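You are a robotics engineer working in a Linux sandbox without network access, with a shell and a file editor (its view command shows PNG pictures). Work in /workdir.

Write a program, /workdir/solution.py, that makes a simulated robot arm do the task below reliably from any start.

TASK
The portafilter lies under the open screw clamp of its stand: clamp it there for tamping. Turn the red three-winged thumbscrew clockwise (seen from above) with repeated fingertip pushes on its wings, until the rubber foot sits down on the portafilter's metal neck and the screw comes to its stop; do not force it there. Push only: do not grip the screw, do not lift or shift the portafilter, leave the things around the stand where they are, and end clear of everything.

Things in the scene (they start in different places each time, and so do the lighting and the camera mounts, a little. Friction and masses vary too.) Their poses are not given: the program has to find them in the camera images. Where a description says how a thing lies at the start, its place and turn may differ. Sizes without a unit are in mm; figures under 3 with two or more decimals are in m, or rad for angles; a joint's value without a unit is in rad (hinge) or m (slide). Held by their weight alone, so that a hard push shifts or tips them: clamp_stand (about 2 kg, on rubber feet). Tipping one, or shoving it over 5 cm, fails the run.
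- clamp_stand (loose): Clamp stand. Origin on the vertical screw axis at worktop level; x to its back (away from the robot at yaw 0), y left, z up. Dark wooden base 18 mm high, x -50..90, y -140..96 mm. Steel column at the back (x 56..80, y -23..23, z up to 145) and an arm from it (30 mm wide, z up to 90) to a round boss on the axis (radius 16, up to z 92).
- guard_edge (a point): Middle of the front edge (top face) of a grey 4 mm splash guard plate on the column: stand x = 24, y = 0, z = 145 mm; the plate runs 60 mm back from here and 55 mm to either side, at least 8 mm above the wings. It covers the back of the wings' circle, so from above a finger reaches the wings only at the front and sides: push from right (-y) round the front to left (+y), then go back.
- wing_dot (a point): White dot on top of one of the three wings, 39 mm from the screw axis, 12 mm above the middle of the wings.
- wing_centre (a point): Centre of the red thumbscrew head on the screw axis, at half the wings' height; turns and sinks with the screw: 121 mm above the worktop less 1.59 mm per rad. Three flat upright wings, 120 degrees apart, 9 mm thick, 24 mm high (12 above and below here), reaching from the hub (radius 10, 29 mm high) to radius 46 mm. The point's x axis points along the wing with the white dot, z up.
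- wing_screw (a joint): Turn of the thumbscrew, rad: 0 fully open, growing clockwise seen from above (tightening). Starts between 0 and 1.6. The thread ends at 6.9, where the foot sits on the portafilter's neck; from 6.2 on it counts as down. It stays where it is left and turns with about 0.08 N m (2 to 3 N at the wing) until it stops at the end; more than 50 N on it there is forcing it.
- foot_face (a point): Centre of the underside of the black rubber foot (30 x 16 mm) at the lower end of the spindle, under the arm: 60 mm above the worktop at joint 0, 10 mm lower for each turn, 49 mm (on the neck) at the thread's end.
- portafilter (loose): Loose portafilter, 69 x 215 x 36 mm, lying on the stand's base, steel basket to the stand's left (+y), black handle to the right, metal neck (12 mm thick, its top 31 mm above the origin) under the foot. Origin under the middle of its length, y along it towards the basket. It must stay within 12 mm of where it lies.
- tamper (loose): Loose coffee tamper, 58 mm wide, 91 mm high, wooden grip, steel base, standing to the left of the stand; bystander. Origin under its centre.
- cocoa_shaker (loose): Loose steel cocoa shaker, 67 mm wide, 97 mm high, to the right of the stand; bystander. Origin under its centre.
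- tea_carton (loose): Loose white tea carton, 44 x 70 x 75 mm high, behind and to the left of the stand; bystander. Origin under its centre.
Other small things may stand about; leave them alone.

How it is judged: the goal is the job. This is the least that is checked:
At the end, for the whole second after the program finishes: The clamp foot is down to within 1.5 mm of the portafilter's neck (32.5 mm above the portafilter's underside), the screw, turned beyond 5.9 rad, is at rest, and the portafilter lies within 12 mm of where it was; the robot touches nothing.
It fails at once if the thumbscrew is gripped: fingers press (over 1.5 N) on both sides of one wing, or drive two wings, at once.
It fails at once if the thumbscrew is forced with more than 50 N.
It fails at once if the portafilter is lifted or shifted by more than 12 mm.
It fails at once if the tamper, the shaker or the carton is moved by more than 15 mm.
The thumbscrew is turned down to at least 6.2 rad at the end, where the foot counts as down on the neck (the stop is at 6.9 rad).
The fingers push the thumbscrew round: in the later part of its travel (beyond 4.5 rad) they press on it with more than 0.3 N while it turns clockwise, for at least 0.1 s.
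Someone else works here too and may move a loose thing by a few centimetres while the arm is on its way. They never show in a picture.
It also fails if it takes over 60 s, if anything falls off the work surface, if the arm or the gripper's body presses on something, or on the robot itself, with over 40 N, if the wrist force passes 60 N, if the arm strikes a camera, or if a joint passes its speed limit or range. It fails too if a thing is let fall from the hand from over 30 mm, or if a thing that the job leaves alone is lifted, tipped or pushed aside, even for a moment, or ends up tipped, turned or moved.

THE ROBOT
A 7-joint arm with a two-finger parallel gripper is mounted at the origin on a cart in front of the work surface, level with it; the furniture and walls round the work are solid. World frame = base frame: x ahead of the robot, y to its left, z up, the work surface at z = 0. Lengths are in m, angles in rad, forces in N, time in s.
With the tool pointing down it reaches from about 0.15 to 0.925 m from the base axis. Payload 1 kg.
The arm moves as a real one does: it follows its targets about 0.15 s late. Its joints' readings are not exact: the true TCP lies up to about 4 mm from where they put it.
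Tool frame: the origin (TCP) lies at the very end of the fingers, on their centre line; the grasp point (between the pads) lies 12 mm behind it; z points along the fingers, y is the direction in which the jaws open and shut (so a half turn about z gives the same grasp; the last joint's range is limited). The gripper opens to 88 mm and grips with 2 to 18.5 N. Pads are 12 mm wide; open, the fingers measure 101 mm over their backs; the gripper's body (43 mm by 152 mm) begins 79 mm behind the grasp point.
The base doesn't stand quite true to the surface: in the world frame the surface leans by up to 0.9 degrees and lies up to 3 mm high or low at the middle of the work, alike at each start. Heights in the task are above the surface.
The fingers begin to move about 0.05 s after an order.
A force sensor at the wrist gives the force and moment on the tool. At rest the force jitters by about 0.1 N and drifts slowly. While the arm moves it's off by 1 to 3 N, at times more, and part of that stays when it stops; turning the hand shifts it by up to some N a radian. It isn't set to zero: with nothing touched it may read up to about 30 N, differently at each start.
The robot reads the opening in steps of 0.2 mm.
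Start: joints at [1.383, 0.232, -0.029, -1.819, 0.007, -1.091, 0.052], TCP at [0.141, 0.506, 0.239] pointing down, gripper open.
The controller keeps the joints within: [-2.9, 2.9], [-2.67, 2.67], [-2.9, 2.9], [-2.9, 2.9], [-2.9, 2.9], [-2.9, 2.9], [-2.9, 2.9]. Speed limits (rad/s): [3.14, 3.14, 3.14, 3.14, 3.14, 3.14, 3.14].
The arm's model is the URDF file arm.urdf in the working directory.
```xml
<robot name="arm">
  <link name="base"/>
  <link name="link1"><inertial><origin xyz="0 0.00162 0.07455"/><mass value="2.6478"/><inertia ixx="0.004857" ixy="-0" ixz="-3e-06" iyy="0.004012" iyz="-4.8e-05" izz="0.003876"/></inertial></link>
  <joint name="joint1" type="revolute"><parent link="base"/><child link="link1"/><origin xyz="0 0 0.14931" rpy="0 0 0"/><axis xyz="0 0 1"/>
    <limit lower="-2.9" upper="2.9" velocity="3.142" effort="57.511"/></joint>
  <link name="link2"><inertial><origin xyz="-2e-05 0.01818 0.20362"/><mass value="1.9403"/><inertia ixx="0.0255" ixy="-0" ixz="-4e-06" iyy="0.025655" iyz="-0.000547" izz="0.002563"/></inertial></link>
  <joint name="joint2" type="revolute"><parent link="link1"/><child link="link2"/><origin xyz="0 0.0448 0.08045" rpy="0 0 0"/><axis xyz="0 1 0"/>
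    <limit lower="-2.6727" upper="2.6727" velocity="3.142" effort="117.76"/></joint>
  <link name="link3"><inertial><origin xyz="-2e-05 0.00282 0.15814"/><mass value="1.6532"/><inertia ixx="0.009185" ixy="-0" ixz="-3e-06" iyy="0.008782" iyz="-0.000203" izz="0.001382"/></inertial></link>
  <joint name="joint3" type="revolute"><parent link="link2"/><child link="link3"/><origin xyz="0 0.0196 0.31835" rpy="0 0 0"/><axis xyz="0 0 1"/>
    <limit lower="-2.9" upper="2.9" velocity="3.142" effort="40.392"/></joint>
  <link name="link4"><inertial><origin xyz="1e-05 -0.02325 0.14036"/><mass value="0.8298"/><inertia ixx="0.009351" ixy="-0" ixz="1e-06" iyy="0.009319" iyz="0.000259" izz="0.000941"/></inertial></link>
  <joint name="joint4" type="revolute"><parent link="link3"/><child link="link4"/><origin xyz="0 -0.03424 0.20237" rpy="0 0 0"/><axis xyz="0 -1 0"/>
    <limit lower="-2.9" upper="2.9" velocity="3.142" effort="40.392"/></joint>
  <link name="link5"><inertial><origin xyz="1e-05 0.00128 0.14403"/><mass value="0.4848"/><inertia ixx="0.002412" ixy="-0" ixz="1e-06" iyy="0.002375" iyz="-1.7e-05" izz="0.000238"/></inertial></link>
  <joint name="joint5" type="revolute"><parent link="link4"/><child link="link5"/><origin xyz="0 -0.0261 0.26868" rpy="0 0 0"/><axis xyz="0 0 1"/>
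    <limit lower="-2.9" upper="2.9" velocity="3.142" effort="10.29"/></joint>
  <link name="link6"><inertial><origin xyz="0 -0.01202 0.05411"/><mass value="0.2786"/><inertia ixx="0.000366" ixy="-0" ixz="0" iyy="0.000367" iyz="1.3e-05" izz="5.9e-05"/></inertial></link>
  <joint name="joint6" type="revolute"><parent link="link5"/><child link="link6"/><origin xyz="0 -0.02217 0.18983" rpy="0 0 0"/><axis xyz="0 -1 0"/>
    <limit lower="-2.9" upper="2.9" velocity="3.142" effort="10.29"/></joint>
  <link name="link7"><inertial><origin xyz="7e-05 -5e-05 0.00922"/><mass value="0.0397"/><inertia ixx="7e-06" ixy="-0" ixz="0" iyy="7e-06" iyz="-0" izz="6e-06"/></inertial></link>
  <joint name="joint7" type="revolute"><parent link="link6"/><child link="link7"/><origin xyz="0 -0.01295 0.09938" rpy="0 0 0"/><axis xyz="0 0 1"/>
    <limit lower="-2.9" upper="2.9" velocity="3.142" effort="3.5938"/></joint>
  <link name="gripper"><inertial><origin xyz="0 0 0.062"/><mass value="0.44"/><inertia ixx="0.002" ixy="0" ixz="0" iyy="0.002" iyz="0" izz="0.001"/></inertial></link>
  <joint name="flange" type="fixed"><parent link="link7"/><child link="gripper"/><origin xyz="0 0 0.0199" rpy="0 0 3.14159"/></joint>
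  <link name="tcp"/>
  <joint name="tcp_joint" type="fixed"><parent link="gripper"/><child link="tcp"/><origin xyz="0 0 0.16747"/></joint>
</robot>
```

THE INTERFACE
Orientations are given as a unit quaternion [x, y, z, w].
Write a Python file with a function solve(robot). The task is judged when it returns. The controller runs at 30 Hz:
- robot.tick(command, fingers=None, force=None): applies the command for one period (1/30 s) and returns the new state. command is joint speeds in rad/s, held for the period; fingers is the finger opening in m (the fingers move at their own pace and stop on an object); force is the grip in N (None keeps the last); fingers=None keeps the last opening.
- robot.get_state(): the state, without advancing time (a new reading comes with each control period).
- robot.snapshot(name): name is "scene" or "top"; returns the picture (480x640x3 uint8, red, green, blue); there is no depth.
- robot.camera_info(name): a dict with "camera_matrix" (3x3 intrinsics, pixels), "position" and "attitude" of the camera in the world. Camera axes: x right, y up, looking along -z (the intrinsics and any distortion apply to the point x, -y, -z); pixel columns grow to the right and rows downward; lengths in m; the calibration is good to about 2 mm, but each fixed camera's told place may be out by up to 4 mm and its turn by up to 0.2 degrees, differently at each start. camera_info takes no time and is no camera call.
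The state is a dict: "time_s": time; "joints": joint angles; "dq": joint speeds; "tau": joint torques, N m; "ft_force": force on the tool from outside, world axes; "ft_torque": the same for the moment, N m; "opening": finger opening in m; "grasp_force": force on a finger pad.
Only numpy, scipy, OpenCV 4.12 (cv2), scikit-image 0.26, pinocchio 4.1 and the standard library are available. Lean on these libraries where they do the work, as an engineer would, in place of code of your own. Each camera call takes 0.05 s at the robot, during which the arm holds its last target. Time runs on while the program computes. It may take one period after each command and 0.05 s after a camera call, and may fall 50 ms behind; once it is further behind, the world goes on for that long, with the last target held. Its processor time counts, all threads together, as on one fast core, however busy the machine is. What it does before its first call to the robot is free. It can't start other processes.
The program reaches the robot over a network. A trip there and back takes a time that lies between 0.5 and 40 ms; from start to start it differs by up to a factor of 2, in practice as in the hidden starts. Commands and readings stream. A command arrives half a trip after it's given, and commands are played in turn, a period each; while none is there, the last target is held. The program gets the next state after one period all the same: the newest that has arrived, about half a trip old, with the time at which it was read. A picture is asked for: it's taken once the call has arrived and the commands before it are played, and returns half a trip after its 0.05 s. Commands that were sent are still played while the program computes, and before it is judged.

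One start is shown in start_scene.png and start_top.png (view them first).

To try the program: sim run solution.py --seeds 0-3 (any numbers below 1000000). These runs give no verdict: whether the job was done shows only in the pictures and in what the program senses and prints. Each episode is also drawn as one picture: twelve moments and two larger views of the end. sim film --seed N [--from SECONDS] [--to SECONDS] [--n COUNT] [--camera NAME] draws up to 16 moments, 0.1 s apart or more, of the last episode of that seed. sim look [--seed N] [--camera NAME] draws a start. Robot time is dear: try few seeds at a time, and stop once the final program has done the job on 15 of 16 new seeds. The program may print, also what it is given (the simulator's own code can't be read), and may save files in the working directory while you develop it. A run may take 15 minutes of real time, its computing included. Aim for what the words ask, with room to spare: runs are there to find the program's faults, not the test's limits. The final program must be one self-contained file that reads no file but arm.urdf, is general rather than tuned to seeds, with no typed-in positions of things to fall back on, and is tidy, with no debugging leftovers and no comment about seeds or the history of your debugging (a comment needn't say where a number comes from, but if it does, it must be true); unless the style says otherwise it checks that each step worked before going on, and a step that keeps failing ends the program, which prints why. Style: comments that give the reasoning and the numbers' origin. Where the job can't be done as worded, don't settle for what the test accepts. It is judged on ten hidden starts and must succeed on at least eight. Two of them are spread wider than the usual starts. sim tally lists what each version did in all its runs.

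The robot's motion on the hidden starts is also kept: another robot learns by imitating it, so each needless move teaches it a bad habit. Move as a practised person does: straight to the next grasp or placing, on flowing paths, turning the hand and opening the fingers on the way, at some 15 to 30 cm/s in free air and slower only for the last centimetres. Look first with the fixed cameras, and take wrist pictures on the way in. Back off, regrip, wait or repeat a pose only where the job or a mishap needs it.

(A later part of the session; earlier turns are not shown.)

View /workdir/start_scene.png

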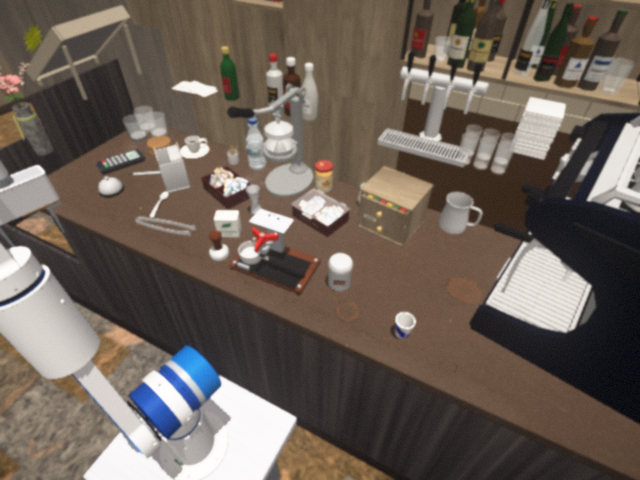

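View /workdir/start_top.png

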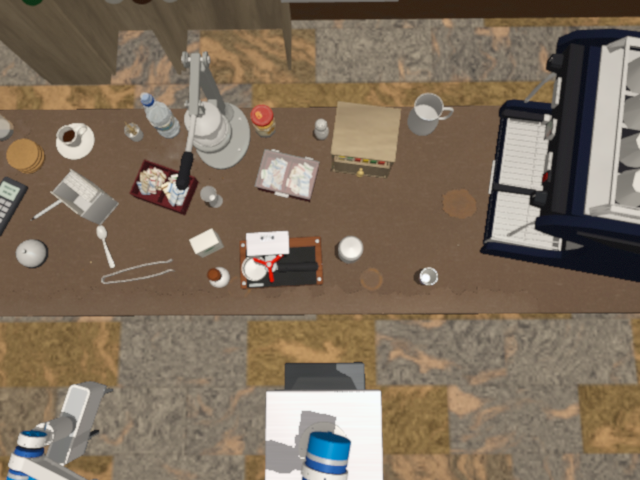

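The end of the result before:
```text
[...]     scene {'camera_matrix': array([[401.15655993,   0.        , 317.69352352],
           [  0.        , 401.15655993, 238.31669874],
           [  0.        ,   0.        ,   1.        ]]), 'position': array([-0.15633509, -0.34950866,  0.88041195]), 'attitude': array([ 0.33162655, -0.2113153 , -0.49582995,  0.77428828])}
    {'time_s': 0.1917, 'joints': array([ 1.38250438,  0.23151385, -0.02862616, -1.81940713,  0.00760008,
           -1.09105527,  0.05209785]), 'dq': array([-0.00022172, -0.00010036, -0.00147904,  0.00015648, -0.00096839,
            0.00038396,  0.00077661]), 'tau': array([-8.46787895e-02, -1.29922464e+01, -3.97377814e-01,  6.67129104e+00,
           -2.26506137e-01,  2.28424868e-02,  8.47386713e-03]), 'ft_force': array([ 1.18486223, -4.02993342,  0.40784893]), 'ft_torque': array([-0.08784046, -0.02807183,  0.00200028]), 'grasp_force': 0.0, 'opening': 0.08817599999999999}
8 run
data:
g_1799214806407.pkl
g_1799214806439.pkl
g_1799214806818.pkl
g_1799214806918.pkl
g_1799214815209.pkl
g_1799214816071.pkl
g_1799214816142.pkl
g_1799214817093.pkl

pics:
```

```bash
cd /workdir; cat > /tmp/m.py <<'E'
import pickle,glob,cv2,numpy as np
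ds=[pickle.load(open(f,'rb')) for f in sorted(glob.glob('data/g_*.pkl'))]
t=[cv2.resize(d['top'][150:340,180:440,::-1],None,fx=2,fy=2,interpolation=cv2.INTER_CUBIC) for d in ds]
s=[cv2.resize(d['scene'][160:350,180:440,::-1],None,fx=2,fy=2,interpolation=cv2.INTER_CUBIC) for d in ds]
cv2.imwrite('/tmp/z.png',np.vstack([np.hstack(t[:4]),np.hstack(s[:4]),np.hstack(t[4:]),np.hstack(s[4:])]))
cv2.imwrite('/tmp/y.png',np.vstack([np.hstack([d['scene'][...,::-1] for d in ds[:3]]),np.hstack([d['top'][...,::-1] for d in ds[:3]])]))
E
python3 /tmp/m.py
```

View /tmp/z.png

View /tmp/y.png

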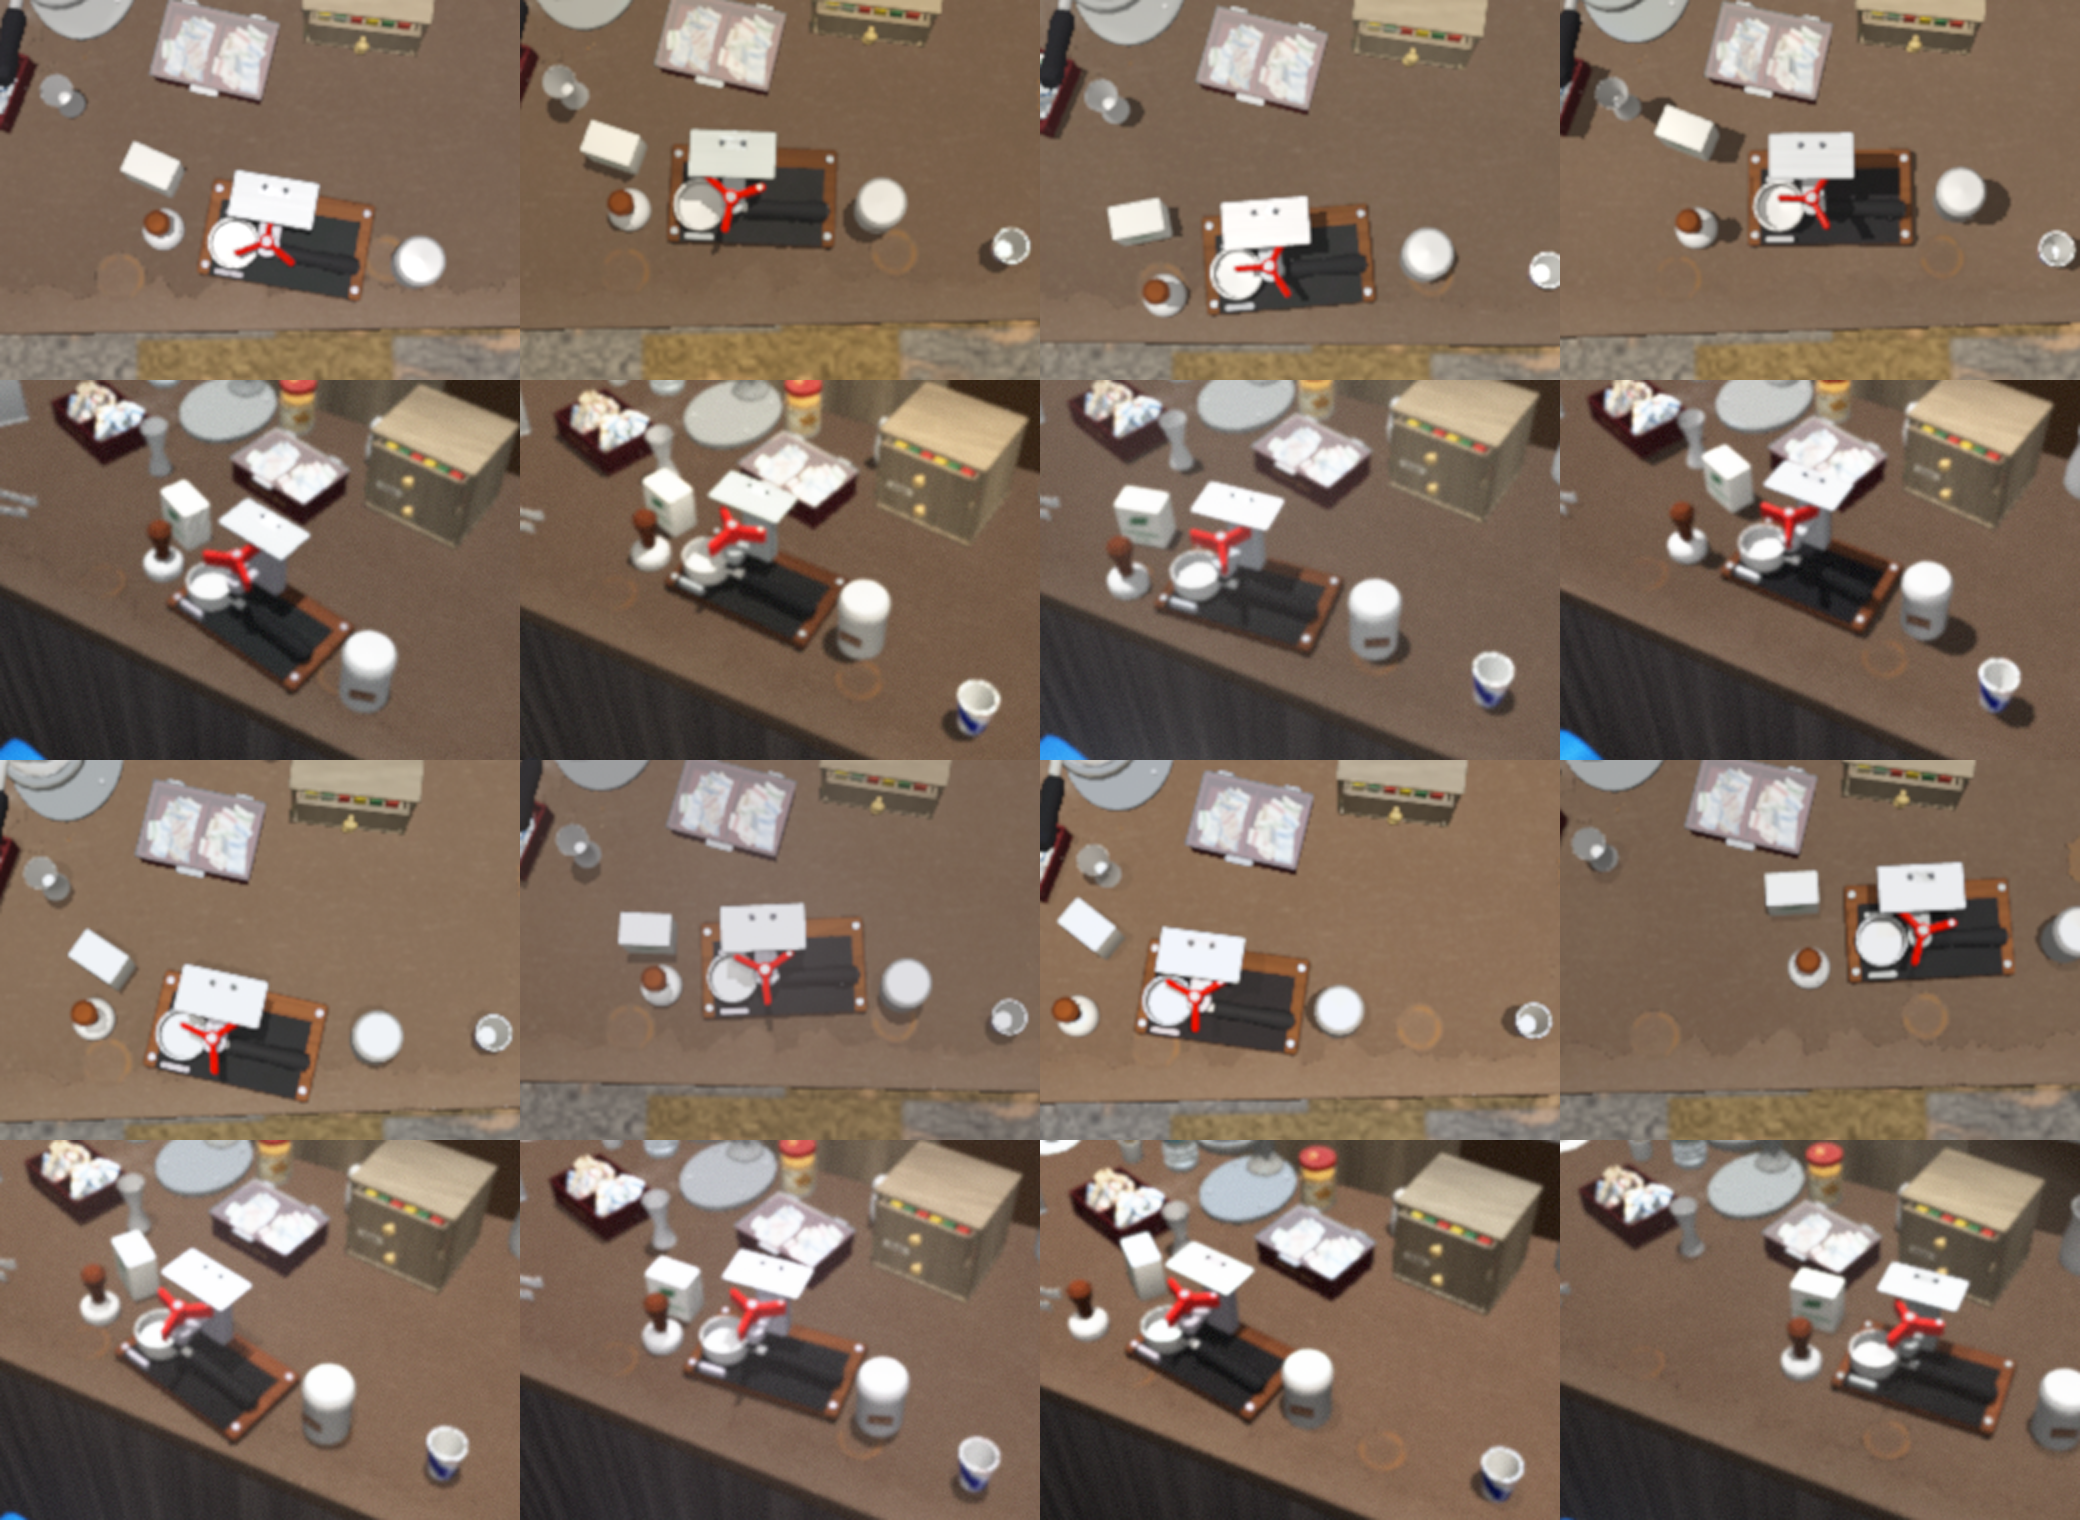

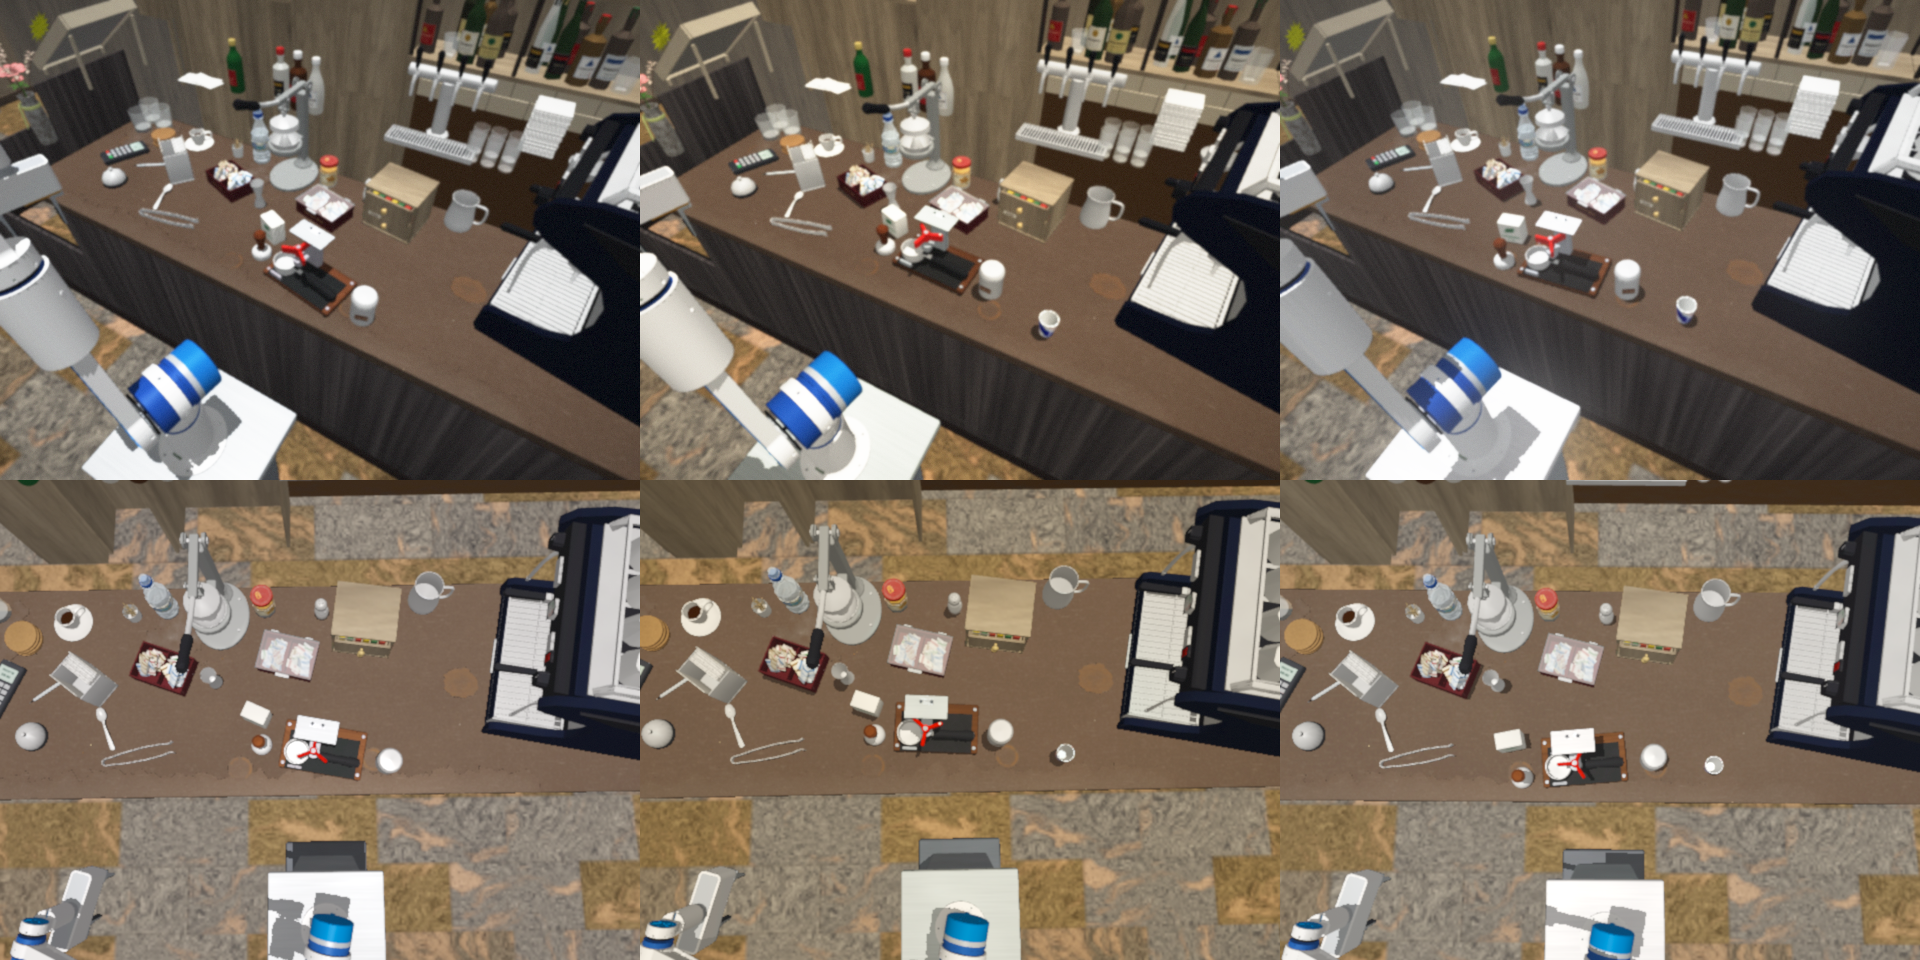

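```bash
cd /workdir; cat > part1.py <<'E'
"""Clamp the portafilter: push the three-winged thumbscrew round until it meets its stop.

The shut fingers serve as one fingertip, so they can never grip a wing. The tip drops in
behind a wing, pushes it round the front of the stand to the left, hops back over the next
wing and pushes again. A picture taken during each hop checks the push just made. The last
push slows to a creep and ends when the wrist feels the stop.

Angles round the screw ("bearings") are measured in the stand's frame, anticlockwise from its
back: -90 deg is right, -180 front, -270 left. Tightening makes a bearing more negative.
"""
from dataclasses import dataclass, replace

import cv2
import numpy as np
import pinocchio as pin
from scipy.interpolate import CubicHermiteSpline, PchipInterpolator
from scipy.spatial.transform import Rotation

cv2.setNumThreads(1)  # processor time counts over all threads, so more of them gain nothing

# The stand and its screw, from the task's description (m, rad).
WING_Z_OPEN = 0.121
SINK_PER_RAD = 0.00159
WING_REACH, WING_HALF_THICK, WING_HALF_HIGH = 0.046, 0.0045, 0.012
WING_STEP = 2 * np.pi / 3
HUB_RADIUS, HUB_HIGH = 0.010, 0.029
DOT_AT = 0.039
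START_TURNS = (0.0, 1.6)
STOP_TURN = 6.9
GUARD_X, GUARD_HALF_Y, GUARD_Z = (0.024, 0.084), 0.055, 0.145
# Not described, so estimated from the pictures: the two pale spots on the red head.
CAP_RADIUS, DOT_RADIUS = 0.0065, 0.0035


class Failure(Exception):
    """A step did not work and trying again will not help."""


@dataclass(frozen=True)
class Stand:
    """Pose of the stand (origin on the screw axis at the worktop) and the screw's turn."""
    origin: np.ndarray
    yaw: float
    turn: float  # the dotted wing points to the stand's back at 0, so its bearing is -turn

    @property
    def wing_z(self):
        return WING_Z_OPEN - SINK_PER_RAD * self.turn

    def to_world(self, points):
        return self.origin + np.asarray(points) @ rot_z(self.yaw).T

    def to_local(self, points):
        return (np.asarray(points) - self.origin) @ rot_z(self.yaw)


def rot_z(angle):
    c, s = np.cos(angle), np.sin(angle)
    return np.array([[c, -s, 0.0], [s, c, 0.0], [0.0, 0.0, 1.0]])


def wrap(angle, period=2 * np.pi):
    return (angle + period / 2) % period - period / 2


def box(xs, ys, zs):
    return np.array([[x, y, z] for x in xs for y in ys for z in zs])


def ring(radius, z, x=0.0):
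    a = np.linspace(0, 2 * np.pi, 12, endpoint=False)
    return np.column_stack([x + radius * np.cos(a), radius * np.sin(a), np.full(12, z)])


# ---------------------------------------------------------------------------------- seeing

# Convex pieces of the head, about the wings' centre with x along the dotted wing.
WING = box((0, WING_REACH), (-WING_HALF_THICK, WING_HALF_THICK), (-WING_HALF_HIGH, WING_HALF_HIGH))
HUB_TOP = HUB_HIGH - WING_HALF_HIGH
RED_PARTS = [WING @ rot_z(k * WING_STEP).T for k in range(3)]
RED_PARTS.append(np.vstack([ring(HUB_RADIUS, -WING_HALF_HIGH), ring(HUB_RADIUS, HUB_TOP)]))
CAP = ring(CAP_RADIUS, HUB_TOP)
DOT = ring(DOT_RADIUS, WING_HALF_HIGH, DOT_AT)
GUARD = box(GUARD_X, (-GUARD_HALF_Y, GUARD_HALF_Y), (GUARD_Z - 0.004, GUARD_Z))
# What the hand may hide, in the tool frame: the shut fingers and the body, both padded.
HAND_PARTS = [np.vstack([box((-0.011, 0.011), (-0.012, 0.012), (0.005,)),
                         box((-0.020, 0.020), (-0.030, 0.030), (-0.091,))]),
              box((-0.028, 0.028), (-0.082, 0.082), (-0.085, -0.170))]

PATCH = 56          # px; the head spans about 36 px in either camera
OVERSAMPLE = 4      # the model is drawn this much finer, for sub-pixel edges
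BLUR = 1.0          # px; about the softness of edges in the pictures
MIN_MATCH = 0.80    # correlation of picture and model below which the screw counts as not seen


class View:
    """One picture with its calibration, and the model fits that can be made in it."""

    def __init__(self, robot, name, tool_pose):
        rgb = robot.snapshot(name).astype(np.float32)
        info = robot.camera_info(name)
        self.matrix = np.asarray(info["camera_matrix"], float)
        self.position = np.asarray(info["position"], float)
        self.axes = Rotation.from_quat(info["attitude"]).as_matrix() * [1, -1, -1]
        # R - 2G + B is large for pure red but near zero for greys and for the browns of the
        # wood; being linear, it also blurs at edges just as the drawn model does.
        self.red = np.maximum(rgb[..., 0] - 2 * rgb[..., 1] + np.minimum(rgb[..., 2], rgb[..., 1]), 0)
        self.pale = np.ascontiguousarray(rgb[..., 2])  # blue: high only on white and steel
        hidden = np.zeros(self.red.shape, np.uint8)
        for part in HAND_PARTS:
            pixels = self.project(part @ tool_pose.rotation.T + tool_pose.translation)
            cv2.fillConvexPoly(hidden, cv2.convexHull(np.round(pixels).astype(np.int32)), 1)
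        self.clear = (1 - hidden).astype(np.float32)

    def project(self, points):
        p = (points - self.position) @ self.axes @ self.matrix.T
        return p[..., :2] / p[..., 2:]

    def on_level(self, pixel, z):
        """The point at height z that is seen in this pixel."""
        ray = self.axes @ np.linalg.solve(self.matrix, [pixel[0], pixel[1], 1.0])
        return self.position + ray * (z - self.position[2]) / ray[2]

    def corner(self, stand):
        """Top left pixel of the patch that is centred on the screw's head."""
        centre = self.project(stand.to_world([0, 0, stand.wing_z]))
        limit = np.array(self.red.shape[::-1]) - PATCH
        return np.clip(np.round(centre).astype(int) - PATCH // 2, 0, limit)

    def draw(self, stand, corner, dot=True, guard=True):
        """How much of each pixel of the patch would be red with the stand posed so."""
        canvas = np.zeros((PATCH * OVERSAMPLE,) * 2, np.uint8)
        spin, centre = rot_z(stand.yaw - stand.turn).T, stand.origin + [0, 0, stand.wing_z]
        pieces = [(part @ spin + centre, 255) for part in RED_PARTS] + [(CAP @ spin + centre, 0)]
        if dot:
            pieces.append((DOT @ spin + centre, 0))
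        if guard:
            pieces.append((stand.to_world(GUARD), 0))
        for points, value in pieces:
            fine = (self.project(points) - corner + 0.5) * OVERSAMPLE - 0.5
            hull = cv2.convexHull(np.round(fine * 16).astype(np.int32))
            cv2.fillConvexPoly(canvas, hull, value, shift=4)
        small = cv2.resize(canvas, (PATCH, PATCH), interpolation=cv2.INTER_AREA)
        return cv2.GaussianBlur(small.astype(np.float32) / 255, (0, 0), BLUR)

    def crop(self, image, corner):
        return image[corner[1]:corner[1] + PATCH, corner[0]:corner[0] + PATCH]

    def red_spots(self, z):
        """World points, at height z, of all red patches that could be part of the head."""
        mask = cv2.dilate((self.red > 80).astype(np.uint8), np.ones((5, 5), np.uint8))
        _, _, stats, centres = cv2.connectedComponentsWithStats(mask)
        return [self.on_level(c, z) for c, s in zip(centres[1:], stats[1:]) if s[cv2.CC_STAT_AREA] > 100]

    def search(self, guess, reach):
        """Coarse fit: slide the head, in eight phases of its wings, up to `reach` px about."""
        corner = self.corner(guess)
        padded = cv2.copyMakeBorder(self.red, *(reach,) * 4, cv2.BORDER_CONSTANT)
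        area = padded[corner[1]:corner[1] + PATCH + 2 * reach, corner[0]:corner[0] + PATCH + 2 * reach]
        tries = []
        for offset in np.arange(-4, 4) * WING_STEP / 8:
            trial = replace(guess, turn=guess.turn + offset)
            scores = cv2.matchTemplate(area, self.draw(trial, corner, dot=False, guard=False), cv2.TM_CCORR)
            _, score, _, place = cv2.minMaxLoc(scores)
            tries.append((score, place, trial))
        _, place, best = max(tries, key=lambda t: t[0])
        centre = best.to_world([0, 0, best.wing_z])
        found = self.on_level(self.project(centre) + place - reach, centre[2])
        return replace(best, origin=best.origin + found - centre)

    def fit_head(self, stand, guard=True, rounds=4):
        """Gauss-Newton fit of the screw's place and turn; returns it with its correlation.

        The difference steps (1 mm, 0.04 rad) are wide enough to span the drawing's own grain.
        """
        corner = self.corner(stand)
        clear = self.crop(self.clear, corner)
        seen = (self.crop(self.red, corner) * clear).ravel()
        steps = np.diag([0.001, 0.001, 0.04])

        def moved(d):
            return replace(stand, origin=stand.origin + [d[0], d[1], 0], turn=stand.turn + d[2])

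        def model(d):
            return (self.draw(moved(d), corner, dot=False, guard=guard) * clear).ravel()

        for _ in range(rounds):
            slopes = [(model(d) - model(-d)) / 2 for d in steps]
            basis = np.column_stack([model(np.zeros(3)), np.ones_like(seen) * clear.ravel(), *slopes])
            gain, _, *shift = np.linalg.lstsq(basis, seen, rcond=None)[0]
            if gain < 1:
                return stand, 0.0
            stand = moved(np.clip(np.array(shift) / gain, -4, 4) @ steps)
        drawn = model(np.zeros(3))
        return stand, float(np.corrcoef(drawn, seen)[0, 1]) if drawn.any() else 0.0

    def fit_yaw(self, stand, span):
        """Turn the guard's outline about the screw until it lies on a pale-to-dark edge.

        Returns the stand with the new yaw (the wings keep their direction in the world) and
        the mean contrast along the outline. The outline may slide a little, so that an error
        in the screw's place does not turn into one of yaw.
        """
        xs, ys = np.linspace(GUARD_X[0] + 0.005, GUARD_X[1] - 0.005, 8), np.linspace(-0.05, 0.05, 16)
        edge = np.vstack([box(GUARD_X, ys, (GUARD_Z,)), box(xs, (-GUARD_HALF_Y, GUARD_HALF_Y), (GUARD_Z,))])
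        outward = np.vstack([box((-1, 1), 0 * ys, (0,)), box(0 * xs, (-1, 1), (0,))])
        middle = np.array([np.mean(GUARD_X), 0, 0])
        yaw, slide = stand.yaw, np.zeros(3)
        # First about the screw axis, then more finely about the plate's own middle.
        for pivot, turns, slides in ((np.zeros(3), np.arange(-span, span, 0.04), (-0.002, 0.002)),
                                     (middle, np.linspace(-0.08, 0.08, 17), np.linspace(-0.003, 0.003, 5))):
            shifts = box(slides, slides, (0,))
            spins = np.array([rot_z(yaw + t).T for t in turns])
            base = stand.origin + slide + rot_z(yaw) @ pivot
            samples = []
            for side in (-0.003, 0.003):
                points = base + ((edge + side * outward - pivot) @ spins)[:, None] + shifts[None, :, None]
                pixels = self.project(points).reshape(-1, len(edge), 2).astype(np.float32)
                samples.append([cv2.remap(image, pixels, None, cv2.INTER_LINEAR)
                                for image in (self.pale, self.clear)])
            (inner, inner_clear), (outer, outer_clear) = samples
            contrast = (np.maximum(inner - outer, 0) * inner_clear * outer_clear).mean(axis=1)
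            i, j = np.unravel_index(contrast.argmax(), (len(turns), len(shifts)))
            yaw, slide = yaw + turns[i], slide + shifts[j]
        return replace(stand, yaw=yaw, turn=stand.turn + yaw - stand.yaw), float(contrast.max())

    def dot_strengths(self, stand):
        """How much of a dot (about 0 to 1) shows if the turn is 120 deg less, as given, or more."""
        corner = self.corner(stand)
        clear, seen = self.crop(self.clear, corner), self.crop(self.red, corner)
        plain = self.draw(stand, corner, dot=False)
        gain = (seen * plain * clear).sum() / (plain * plain * clear).sum()
        strengths = []
        for k in (-1, 0, 1):
            lift = [0, 0, k * WING_STEP * SINK_PER_RAD]  # same height, so only the dot differs
            other = replace(stand, turn=stand.turn + k * WING_STEP, origin=stand.origin + lift)
            hole = (self.draw(other, corner, dot=False) - self.draw(other, corner)) * clear
            strengths.append(((plain - seen / gain) * hole).sum() / ((hole * hole).sum() + 0.1))
        return np.array(strengths)
E
cat > /tmp/t.py <<'E'
import sys;sys.path.insert(0,'/workdir')
from part1 import *
import pickle,glob,time
class R:
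    def __init__(s,d):s.d=d
    def snapshot(s,n):return s.d[n]
    def camera_info(s,n):return s.d[n+'_info']
tp=pin.SE3(np.diag([1.,-1,-1]),np.array([.141,.506,.239]))
rows=[]
for f in sorted(glob.glob('data/g_*.pkl')):
    r=R(pickle.load(open(f,'rb')));row=[]
    for n in('top','scene'):
        t=time.process_time()
        v=View(r,n,tp)
        c=[v.fit_head(v.search(Stand(p*[1,1,0],0.,.8),10),guard=False,rounds=2) for p in v.red_spots(.12)]
        s,m=max(c,key=lambda x:x[1]);t1=time.process_time()
        s,con=v.fit_yaw(s,1.0)
        s=replace(s,turn=.8+wrap(s.turn-.8,WING_STEP))
        s,m=v.fit_head(s)
        s,con=v.fit_yaw(s,.1)
        ds=v.dot_strengths(s)
        print(n,np.round(sorted(x[1] for x in c)[::-1][:3],2),len(c),s.origin.round(4),'yaw %.3f turn %.3f m %.3f con %.0f'%(s.yaw,s.turn,m,con),ds.round(2),'%.3f %.3f'%(t1-t,time.process_time()-t1))
        co=v.corner(s);a=v.crop(v.red,co);b=v.draw(s,co);g=(a*b).sum()/(b*b).sum()
        row+=[a/g*200,b*200,128+(a/g-b)*200]
    rows.append(np.hstack(row))
cv2.imwrite('/tmp/z.png',cv2.resize(np.clip(np.vstack(rows),0,255).astype(np.uint8),None,fx=4,fy=4,interpolation=cv2.INTER_NEAREST))
E
python3 /tmp/t.py
```

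View /tmp/z.png

```text
top [0.85 0.58] 2 [0.4753 0.0252 0.    ] yaw -0.190 turn -0.008 m 0.931 con 134 [ 0.19  0.   -0.54] 0.046 0.021
scene [0.89 0.78 0.75] 3 [0.477  0.0306 0.    ] yaw -0.170 turn 0.011 m 0.938 con 103 [ 0.13  0.   -0.51] 0.049 0.021
top [0.92 0.56] 2 [0.5231 0.0882 0.    ] yaw -0.060 turn 1.207 m 0.942 con 117 [ 0.75  1.5  -0.47] 0.034 0.020
scene [0.95 0.78 0.76] 5 [ 0.5273  0.0839 -0.    ] yaw -0.060 turn 1.201 m 0.950 con 84 [ 0.94  1.79 -0.25] 0.071 0.021
top [0.87 0.58] 2 [ 0.4611  0.083  -0.    ] yaw 0.080 turn 0.536 m 0.936 con 138 [ 0.39  0.   -0.56] 0.032 0.022
scene [0.93 0.78 0.77] 3 [0.4585 0.084  0.    ] yaw 0.100 turn 0.545 m 0.944 con 87 [-0.2   1.81 -1.32] 0.046 0.021
top [0.86 0.58] 2 [ 0.5353  0.0435 -0.    ] yaw -0.020 turn 0.561 m 0.914 con 114 [ 0.37  0.   -0.65] 0.032 0.021
scene [0.92 0.78 0.75] 4 [ 0.5301  0.0476 -0.    ] yaw -0.020 turn 0.549 m 0.938 con 80 [-0.1   2.19 -1.22] 0.057 0.022
top [0.89 0.56] 2 [ 0.4543  0.0862 -0.    ] yaw -0.260 turn 0.734 m 0.937 con 131 [ 0.42  0.   -0.59] 0.031 0.023
scene [0.91 0.77 0.75] 3 [ 0.458   0.0874 -0.    ] yaw -0.230 turn 0.732 m 0.921 con 88 [-0.1   1.86 -0.1 ] 0.047 0.022
top [0.92 0.57] 2 [ 0.5121  0.0428 -0.    ] yaw 0.070 turn 1.014 m 0.928 con 104 [ 0.11  1.4  -0.65] 0.037 0.021
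scene [0.93 0.77 0.75] 4 [0.5159 0.0473 0.    ] yaw 0.060 turn 1.009 m 0.934 con 85 [ 0.13  1.31 -0.48] 0.061 0.021
top [0.91 0.56] 2 [ 0.4925  0.1688 -0.    ] yaw -0.160 turn 0.891 m 0.923 con 126 [-0.07  1.31 -0.87] 0.032 0.022
scene [0.93 0.78 0.76] 3 [0.4954 0.1702 0.    ] yaw -0.140 turn 0.900 m 0.926 con 89 [ 0.34  1.79 -0.43] 0.042 0.024
top [0.9  0.56] 2 [ 0.5641 -0.1243  0.    ] yaw 0.040 turn 1.351 m 0.937 con 138 [ 0.    1.33 -0.75] 0.026 0.018
scene [0.91 0.78] 2 [ 0.5631 -0.1237 -0.    ] yaw 0.040 turn 1.382 m 0.911 con 96 [ 2.3   1.57 -1.11] 0.028 0.019
```

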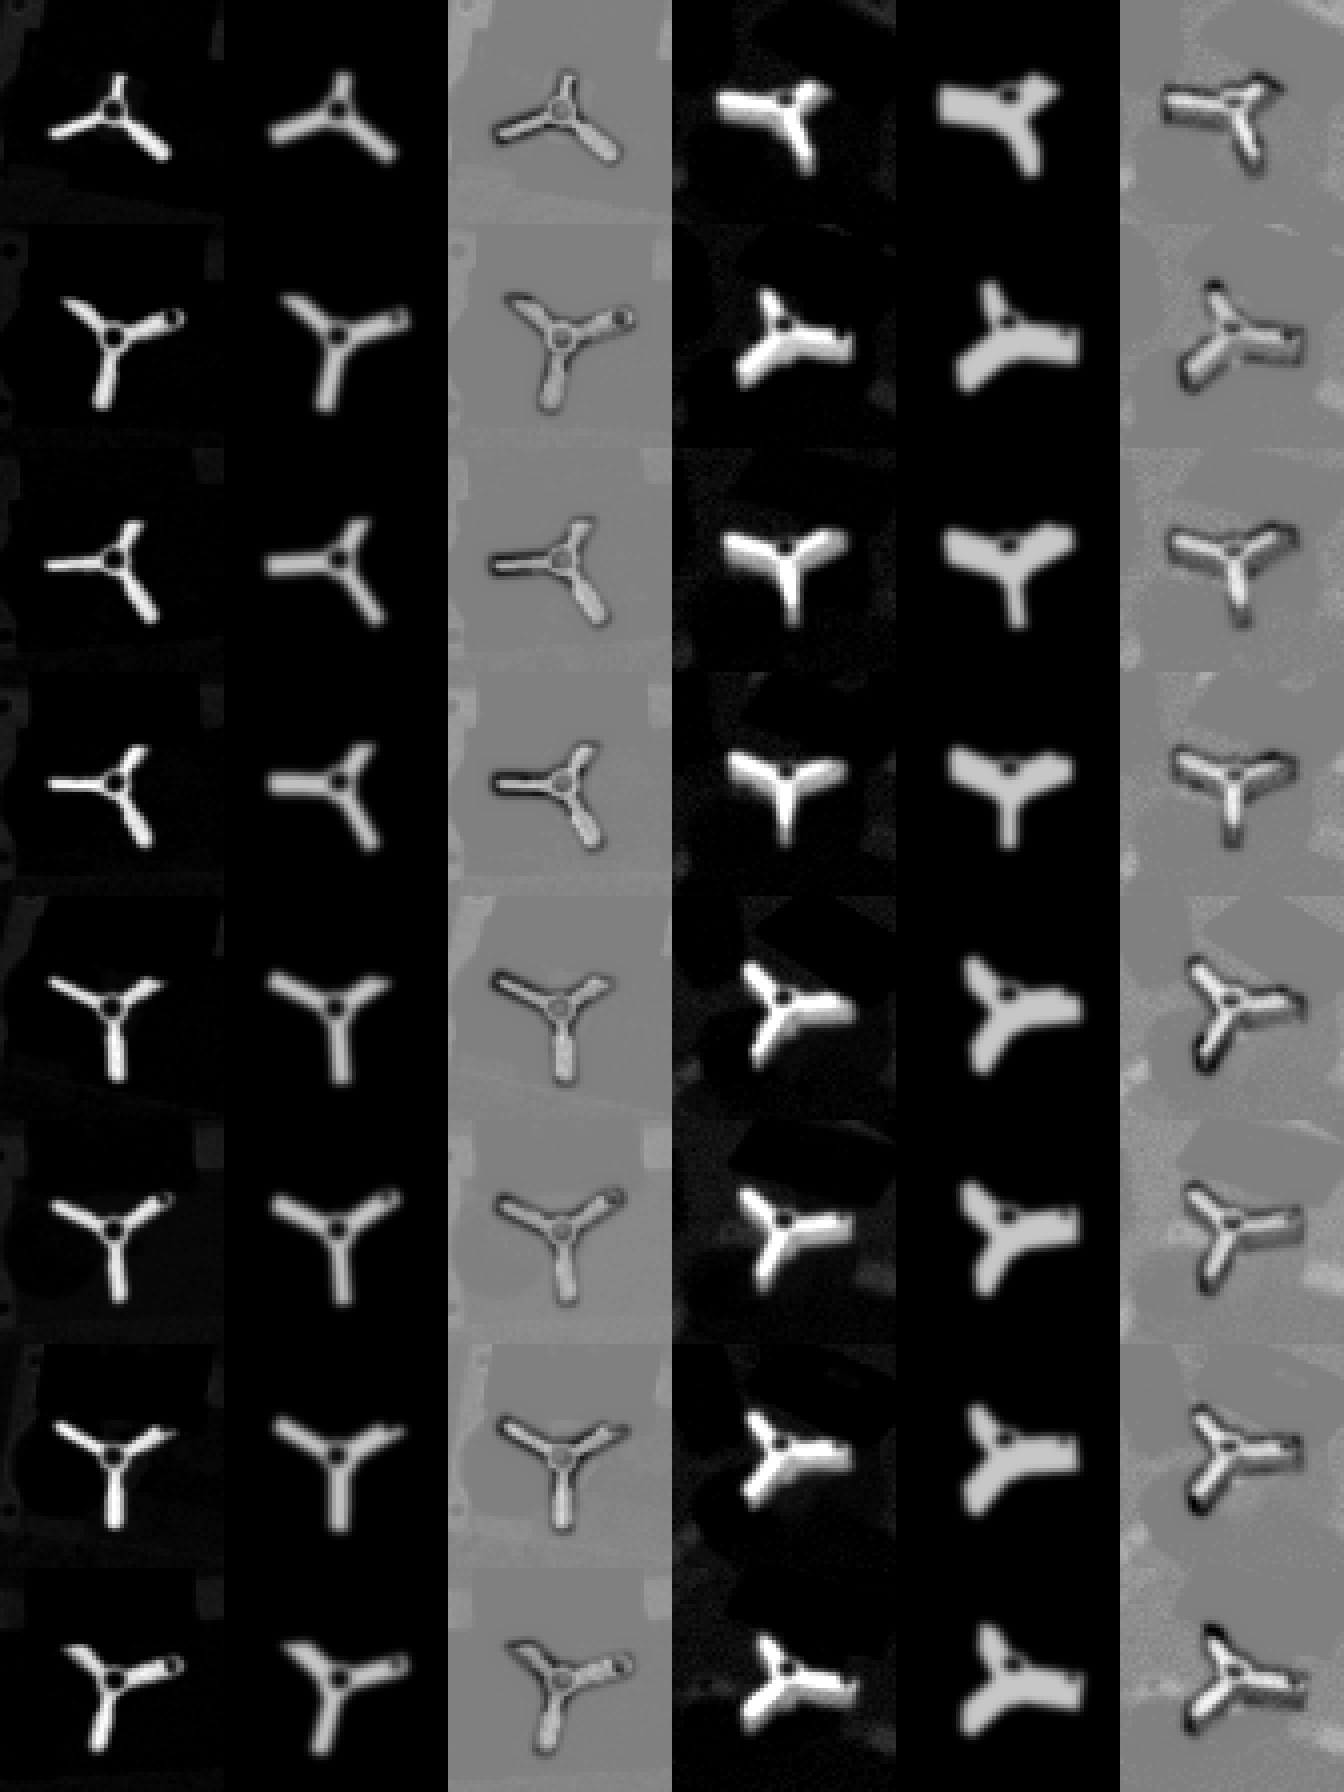

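```bash
cd /workdir; python3 - <<'E'
s=open('part1.py').read()
s=s[:s.index("    def dot_strengths")].rstrip()+"\n"
s=s.replace("DOT_AT = 0.039\n","").replace("""# Not described, so estimated from the pictures: the two pale spots on the red head.
CAP_RADIUS, DOT_RADIUS = 0.0065, 0.0035""","CAP_RADIUS = 0.0065  # the pale cap on the hub is not described; estimated from the pictures")
s=s.replace("DOT = ring(DOT_RADIUS, WING_HALF_HIGH, DOT_AT)\n","").replace("dot=True, ","").replace("dot=False, ","")
s=s.replace("""        if dot:
            pieces.append((DOT @ spin + centre, 0))
""","")
s=s.replace("def ring(radius, z, x=0.0)","def ring(radius, z)").replace("x + radius * np.cos","radius * np.cos")
s=s.replace("""        self.red = np.maximum(rgb[..., 0] - 2 * rgb[..., 1] + np.minimum(rgb[..., 2], rgb[..., 1]), 0)
""","""        self.red = np.clip(rgb[..., 0] - 2 * rgb[..., 1] + np.minimum(rgb[..., 2], rgb[..., 1]), 0, 130)
""").replace("# wood; being linear, it also blurs at edges just as the drawn model does.","# wood. The ceiling makes the wings' lit tops and shaded sides count about alike.")
s+='''

def find_head(view):
    """Best three-winged fit among all red things in the picture, with the guard's yaw."""
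    turn = np.mean(START_TURNS)
    fits = [view.fit_head(view.search(Stand(spot * [1, 1, 0], 0.0, turn), 10), guard=False, rounds=2)
            for spot in view.red_spots(WING_Z_OPEN)]
    if not fits:
        return None
    return refine(view, max(fits, key=lambda fit: fit[1])[0], turn, yaw_span=1.0)


def refine(view, stand, near_turn, yaw_span):
    """Fit yaw, place and turn; None if the picture does not bear the fit out.

    The wings look the same every 120 deg, so the turn closest to `near_turn` is taken.
    """
    stand, contrast = view.fit_yaw(stand, yaw_span)
    stand = replace(stand, turn=near_turn + wrap(stand.turn - near_turn, WING_STEP))
    stand, match = view.fit_head(stand, rounds=3)
    print('  fit', stand, match, contrast)  #DBG
    return stand if match > MIN_MATCH and contrast > MIN_CONTRAST else None


class Eyes:
    """Finds the stand with both cameras, then follows it with the scene camera alone.

    The hand hides the screw from the top camera once it is over it.
    """

    def __init__(self, robot, arm):
        self.robot, self.arm = robot, arm
        self.scene_error = np.zeros(3)  # where the scene camera puts the stand, less where it is

    def view(self, name):
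        return View(self.robot, name, self.arm.measured_pose())

    def locate(self):
        for _ in range(TRIES):
            top, scene = self.view("top"), self.view("scene")
            by_top = find_head(top)
            by_scene = by_top and refine(scene, scene.search(by_top, 10), by_top.turn, yaw_span=0.1)
            if by_scene:
                break
        else:
            raise Failure("the thumbscrew and its guard were not found in both cameras")
        # Each camera fixes the head across its line of sight, and the worktop fixes its height.
        # All three are good to about 3 mm, so they are weighted alike.
        rows, values = [np.array([[0.0, 0.0, 1.0]])], [[0.0]]
        for view, fit in ((top, by_top), (scene, by_scene)):
            ray = fit.to_world([0, 0, fit.wing_z]) - view.position
            across = np.eye(3) - np.outer(ray, ray) / (ray @ ray)
            rows.append(across)
            values.append(across @ fit.origin)
        origin = np.linalg.lstsq(np.vstack(rows), np.concatenate(values), rcond=None)[0]
        self.scene_error = by_scene.origin - origin
        return Stand(origin, (by_top.yaw + by_scene.yaw) / 2, (by_top.turn + by_scene.turn) / 2)

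    def follow(self, expected):
        """The stand as it is now, even if moved by some centimetres; None if it is not seen."""
        view = self.view("scene")
        guess = view.search(replace(expected, origin=expected.origin + self.scene_error), 24)
        guess, _ = view.fit_head(guess, rounds=1)
        seen = refine(view, guess, expected.turn, yaw_span=0.4)
        return seen and replace(seen, origin=seen.origin - self.scene_error)


# ---------------------------------------------------------------------------------- moving

DT = 1 / 30
ACCELERATION = 0.7    # m/s^2, along and across the path
JOINT_SPEED = 2.0     # rad/s, well under the limit of 3.14
JOINT_LIMITS = np.array([2.9, 2.67, 2.9, 2.9, 2.9, 2.9, 2.9]) - 0.05


def pointing_down(heading):
    return rot_z(heading) @ np.diag([1.0, -1.0, -1.0])


class Arm:
    """Leads the fingertip along paths, pointing down, by inverse kinematics on the joint targets."""

    def __init__(self, robot, model):
        self.robot, self.model, self.data = robot, model, model.createData()
        self.tcp = model.getFrameId("tcp")
        self.state = robot.get_state()
        self.target = np.array(self.state["joints"], float)
        pose = self.pose(self.target)
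        self.tip = pose.translation.copy()
        self.heading = np.arctan2(pose.rotation[1, 0], pose.rotation[0, 0])
        self.speed = 0.0

    def pose(self, joints):
        pin.framesForwardKinematics(self.model, self.data, joints)
        return self.data.oMf[self.tcp].copy()

    def measured_pose(self):
        return self.pose(np.array(self.state["joints"], float))

    @property
    def force(self):
        return np.array(self.state["ft_force"], float)

    def step(self, tip, heading):
        """One control period towards this fingertip target, with the fingers shut."""
        joints = self.target.copy()
        for _ in range(3):
            pose = self.pose(joints)
            error = np.concatenate([tip - pose.translation, pin.log3(pointing_down(heading) @ pose.rotation.T)])
            jacobian = pin.computeFrameJacobian(self.model, self.data, joints, self.tcp, pin.LOCAL_WORLD_ALIGNED)
            # Joint 3 is left alone: that uses up the spare freedom and keeps the elbow up.
            jacobian[:, 2] = 0
            joints += jacobian.T @ np.linalg.solve(jacobian @ jacobian.T + 1e-5 * np.eye(6), error)
        if np.any(np.abs(joints) > JOINT_LIMITS):
            raise Failure("the path leaves the joints' range")
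        speeds = (joints - self.target) / DT
        speeds /= max(1.0, np.abs(speeds).max() / JOINT_SPEED)
        self.state = self.robot.tick(speeds, fingers=0.0, force=10.0)
        self.target += speeds * DT
        self.tip, self.heading = np.array(tip), heading

    def wait(self, seconds):
        self.speed = 0.0
        for _ in range(round(seconds / DT)):
            self.step(self.tip, self.heading)

    def travel(self, points, limits, end_speed=0.0, heading=None):
        """Follow closely spaced points as fast as their speed limits and the bends allow.

        Yields after every period, so that the caller can watch the force and break off.
        """
        lengths = np.maximum(np.linalg.norm(np.diff(points, axis=0), axis=1), 1e-9)
        directions = np.diff(points, axis=0) / lengths[:, None]
        bends = np.linalg.norm(np.diff(directions, axis=0), axis=1) / lengths[1:]
        speeds = np.broadcast_to(limits, len(points)).astype(float)
        speeds[1:-1] = np.minimum(speeds[1:-1], np.sqrt(ACCELERATION / (bends + 1e-9)))
        speeds[0], speeds[-1] = self.speed, end_speed
        for i in range(1, len(speeds)):
            speeds[i] = min(speeds[i], np.sqrt(speeds[i - 1] ** 2 + 2 * ACCELERATION * lengths[i - 1]))
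        for i in range(len(speeds) - 2, -1, -1):
            speeds[i] = min(speeds[i], np.sqrt(speeds[i + 1] ** 2 + 2 * ACCELERATION * lengths[i]))
        times = np.concatenate([[0], np.cumsum(2 * lengths / (speeds[1:] + speeds[:-1]))])
        start = self.heading
        swing = 0.0 if heading is None else heading - start
        count = max(1, int(np.ceil(times[-1] / DT)))
        for share in np.arange(1, count + 1) / count:
            t = share * times[-1]
            self.speed = np.interp(t, times, speeds)
            self.step([np.interp(t, times, axis) for axis in points.T], start + swing * share ** 2 * (3 - 2 * share))
            yield


def curve(start, start_direction, end, end_direction):
    """Smooth path between two points; the direction vectors' lengths set how far it swings."""
    return CubicHermiteSpline([0, 1], [start, end], [start_direction, end_direction])(np.linspace(0, 1, 200))


# ---------------------------------------------------------------------------------- the job

TRIES = 3
FREE_SPEED, HOP_SPEED, PUSH_SPEED, CREEP_SPEED = 0.28, 0.16, 0.07, 0.012  # m/s

# The tip may be some 8 mm off (cameras plus joint readings). At this radius its 13 mm width
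# then still misses the hub (10 mm) and stays on the wing (46 mm).
PUSH_RADIUS = 0.034
# Heights of the tip above the wings' middle.
PUSH_HEIGHT = -0.006   # 18 mm of the wing engaged, and still 12 mm above the boss at the stop
HOP_HEIGHT = 0.026     # 14 mm over the wings, 9 mm over the hub
LOOK_HEIGHT = 0.060    # last look on the way in: over 30 mm above the guard, wherever that is now
CLEAR_HEIGHT = 0.110
TIP_HALF = 0.006       # half the pads' width
GAP = 0.027            # tip's distance from the wing's middle plane when it drops in behind it
LAST_BEARING = np.radians(-280)  # where a push leaves its wing; the tip is then 20 mm from the guard
CREEP_BEFORE, CREEP_BEYOND = 0.15, 0.30  # rad of slow travel about the place of the stop
STOP_RISE = 3.5        # N; see feel_for_stop
BUMP = 12.0            # N; more than turning (3 N) and the sensor's error in motion (3 N) explain
TURN_TOLERANCE = 0.15  # rad; the camera reads the turn to about 0.04


class Job:
    def __init__(self, robot, model):
        self.arm = Arm(robot, model)
        self.eyes = Eyes(robot, self.arm)
        self.stand = self.eyes.locate()
        # Angle by which a pushed wing runs ahead of the tip; corrected after every push.
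        self.lead = np.arcsin((WING_HALF_THICK + TIP_HALF) / PUSH_RADIUS)

    def next_wing(self):
        """Bearing of the rearmost wing that the tip can get behind without nearing the guard."""
        first = np.radians(-112)
        return first - (first + self.stand.turn) % WING_STEP

    @staticmethod
    def entry(wing):
        """Bearing and radius at which the tip drops in behind a wing.

        It goes no further back than the stand's right (18 mm from the guard); where that is
        close to the wing it keeps its distance by dropping in further out.
        """
        bearing = min(wing + np.arcsin(GAP / PUSH_RADIUS), -np.pi / 2)
        return bearing, min(GAP / np.sin(bearing - wing), WING_REACH + 0.018)

    def point(self, bearing, radius, height):
        return self.stand.to_world(np.stack(
            [radius * np.cos(bearing), radius * np.sin(bearing), self.stand.wing_z + height], axis=-1))

    def polar(self, point):
        x, y, z = self.stand.to_local(point)
        return np.arctan2(y, x) % (2 * np.pi) - 2 * np.pi, np.hypot(x, y), z - self.stand.wing_z

    def path(self, knots):
        """Flowing path through (bearing, radius, height) knots that overshoots none of them."""
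        knots = np.array(knots)
        along = np.cumsum(np.linalg.norm(np.diff(knots * [PUSH_RADIUS, 1, 1], axis=0), axis=1) + 1e-6)
        along = np.concatenate([[0], along])
        return PchipInterpolator(along, knots)(np.linspace(0, along[-1], 300))
'''
s=s.replace("MIN_MATCH = 0.80 ","MIN_CONTRAST = 25   # grey levels across the guard's outline; in plain view it has 80 or more\nMIN_MATCH = 0.80 ")
open('part1.py','w').write(s)
E
sed -i 's/ds=v.dot_strengths(s)/ds=np.zeros(1)/' /tmp/t.py; python3 /tmp/t.py
python3 - <<'E'
import pinocchio as pin,numpy as np
m=pin.buildModelFromUrdf('/workdir/arm.urdf');d=m.createData()
pin.framesForwardKinematics(m,d,np.array([1.383, 0.232, -0.029, -1.819, 0.007, -1.091, 0.052]));print(d.oMf[m.getFrameId('tcp')])
E
```

```text
top [0.85 0.58] 2 [0.4753 0.0252 0.    ] yaw -0.190 turn -0.008 m 0.936 con 135 [0.] 0.035 0.018
scene [0.91 0.78 0.75] 3 [0.477  0.0305 0.    ] yaw -0.180 turn 0.002 m 0.957 con 102 [0.] 0.037 0.017
top [0.93 0.56] 2 [0.5231 0.0881 0.    ] yaw -0.060 turn 1.206 m 0.945 con 117 [0.] 0.025 0.011
scene [0.96 0.78 0.76] 5 [0.5272 0.0838 0.    ] yaw -0.050 turn 1.210 m 0.964 con 84 [0.] 0.051 0.019
top [0.87 0.58] 2 [ 0.4611  0.0829 -0.    ] yaw 0.080 turn 0.536 m 0.944 con 138 [0.] 0.031 0.016
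scene [0.94 0.78 0.76] 3 [0.4585 0.084  0.    ] yaw 0.100 turn 0.545 m 0.958 con 87 [0.] 0.040 0.019
top [0.86 0.58] 2 [ 0.5353  0.0434 -0.    ] yaw -0.030 turn 0.551 m 0.920 con 113 [0.] 0.037 0.019
scene [0.94 0.78 0.75] 4 [ 0.53    0.0475 -0.    ] yaw -0.020 turn 0.550 m 0.955 con 80 [0.] 0.054 0.014
top [0.9  0.56] 2 [ 0.4544  0.0863 -0.    ] yaw -0.260 turn 0.733 m 0.948 con 131 [0.] 0.023 0.019
scene [0.93 0.77 0.76] 3 [ 0.4578  0.0873 -0.    ] yaw -0.230 turn 0.734 m 0.938 con 88 [0.] 0.032 0.018
top [0.93 0.57] 2 [ 0.5121  0.0427 -0.    ] yaw 0.070 turn 1.014 m 0.934 con 104 [0.] 0.028 0.016
scene [0.95 0.77 0.76] 4 [0.5157 0.0473 0.    ] yaw 0.060 turn 1.008 m 0.950 con 85 [0.] 0.051 0.016
top [0.92 0.56] 2 [ 0.4925  0.1688 -0.    ] yaw -0.160 turn 0.893 m 0.936 con 126 [0.] 0.030 0.015
scene [0.95 0.78 0.76] 3 [0.4953 0.17   0.    ] yaw -0.140 turn 0.903 m 0.948 con 89 [0.] 0.037 0.019
top [0.91 0.56] 2 [ 0.564  -0.1243  0.    ] yaw 0.040 turn 1.352 m 0.948 con 138 [0.] 0.028 0.019
scene [0.93 0.78] 2 [ 0.563  -0.1238 -0.    ] yaw 0.040 turn 1.379 m 0.933 con 96 [0.] 0.025 0.016
  R =
    0.267936     0.963437  0.000381688
    0.963437    -0.267936 -0.000394194
-0.000277513  0.000473351           -1
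  p = 0.140956 0.505878 0.238427
```

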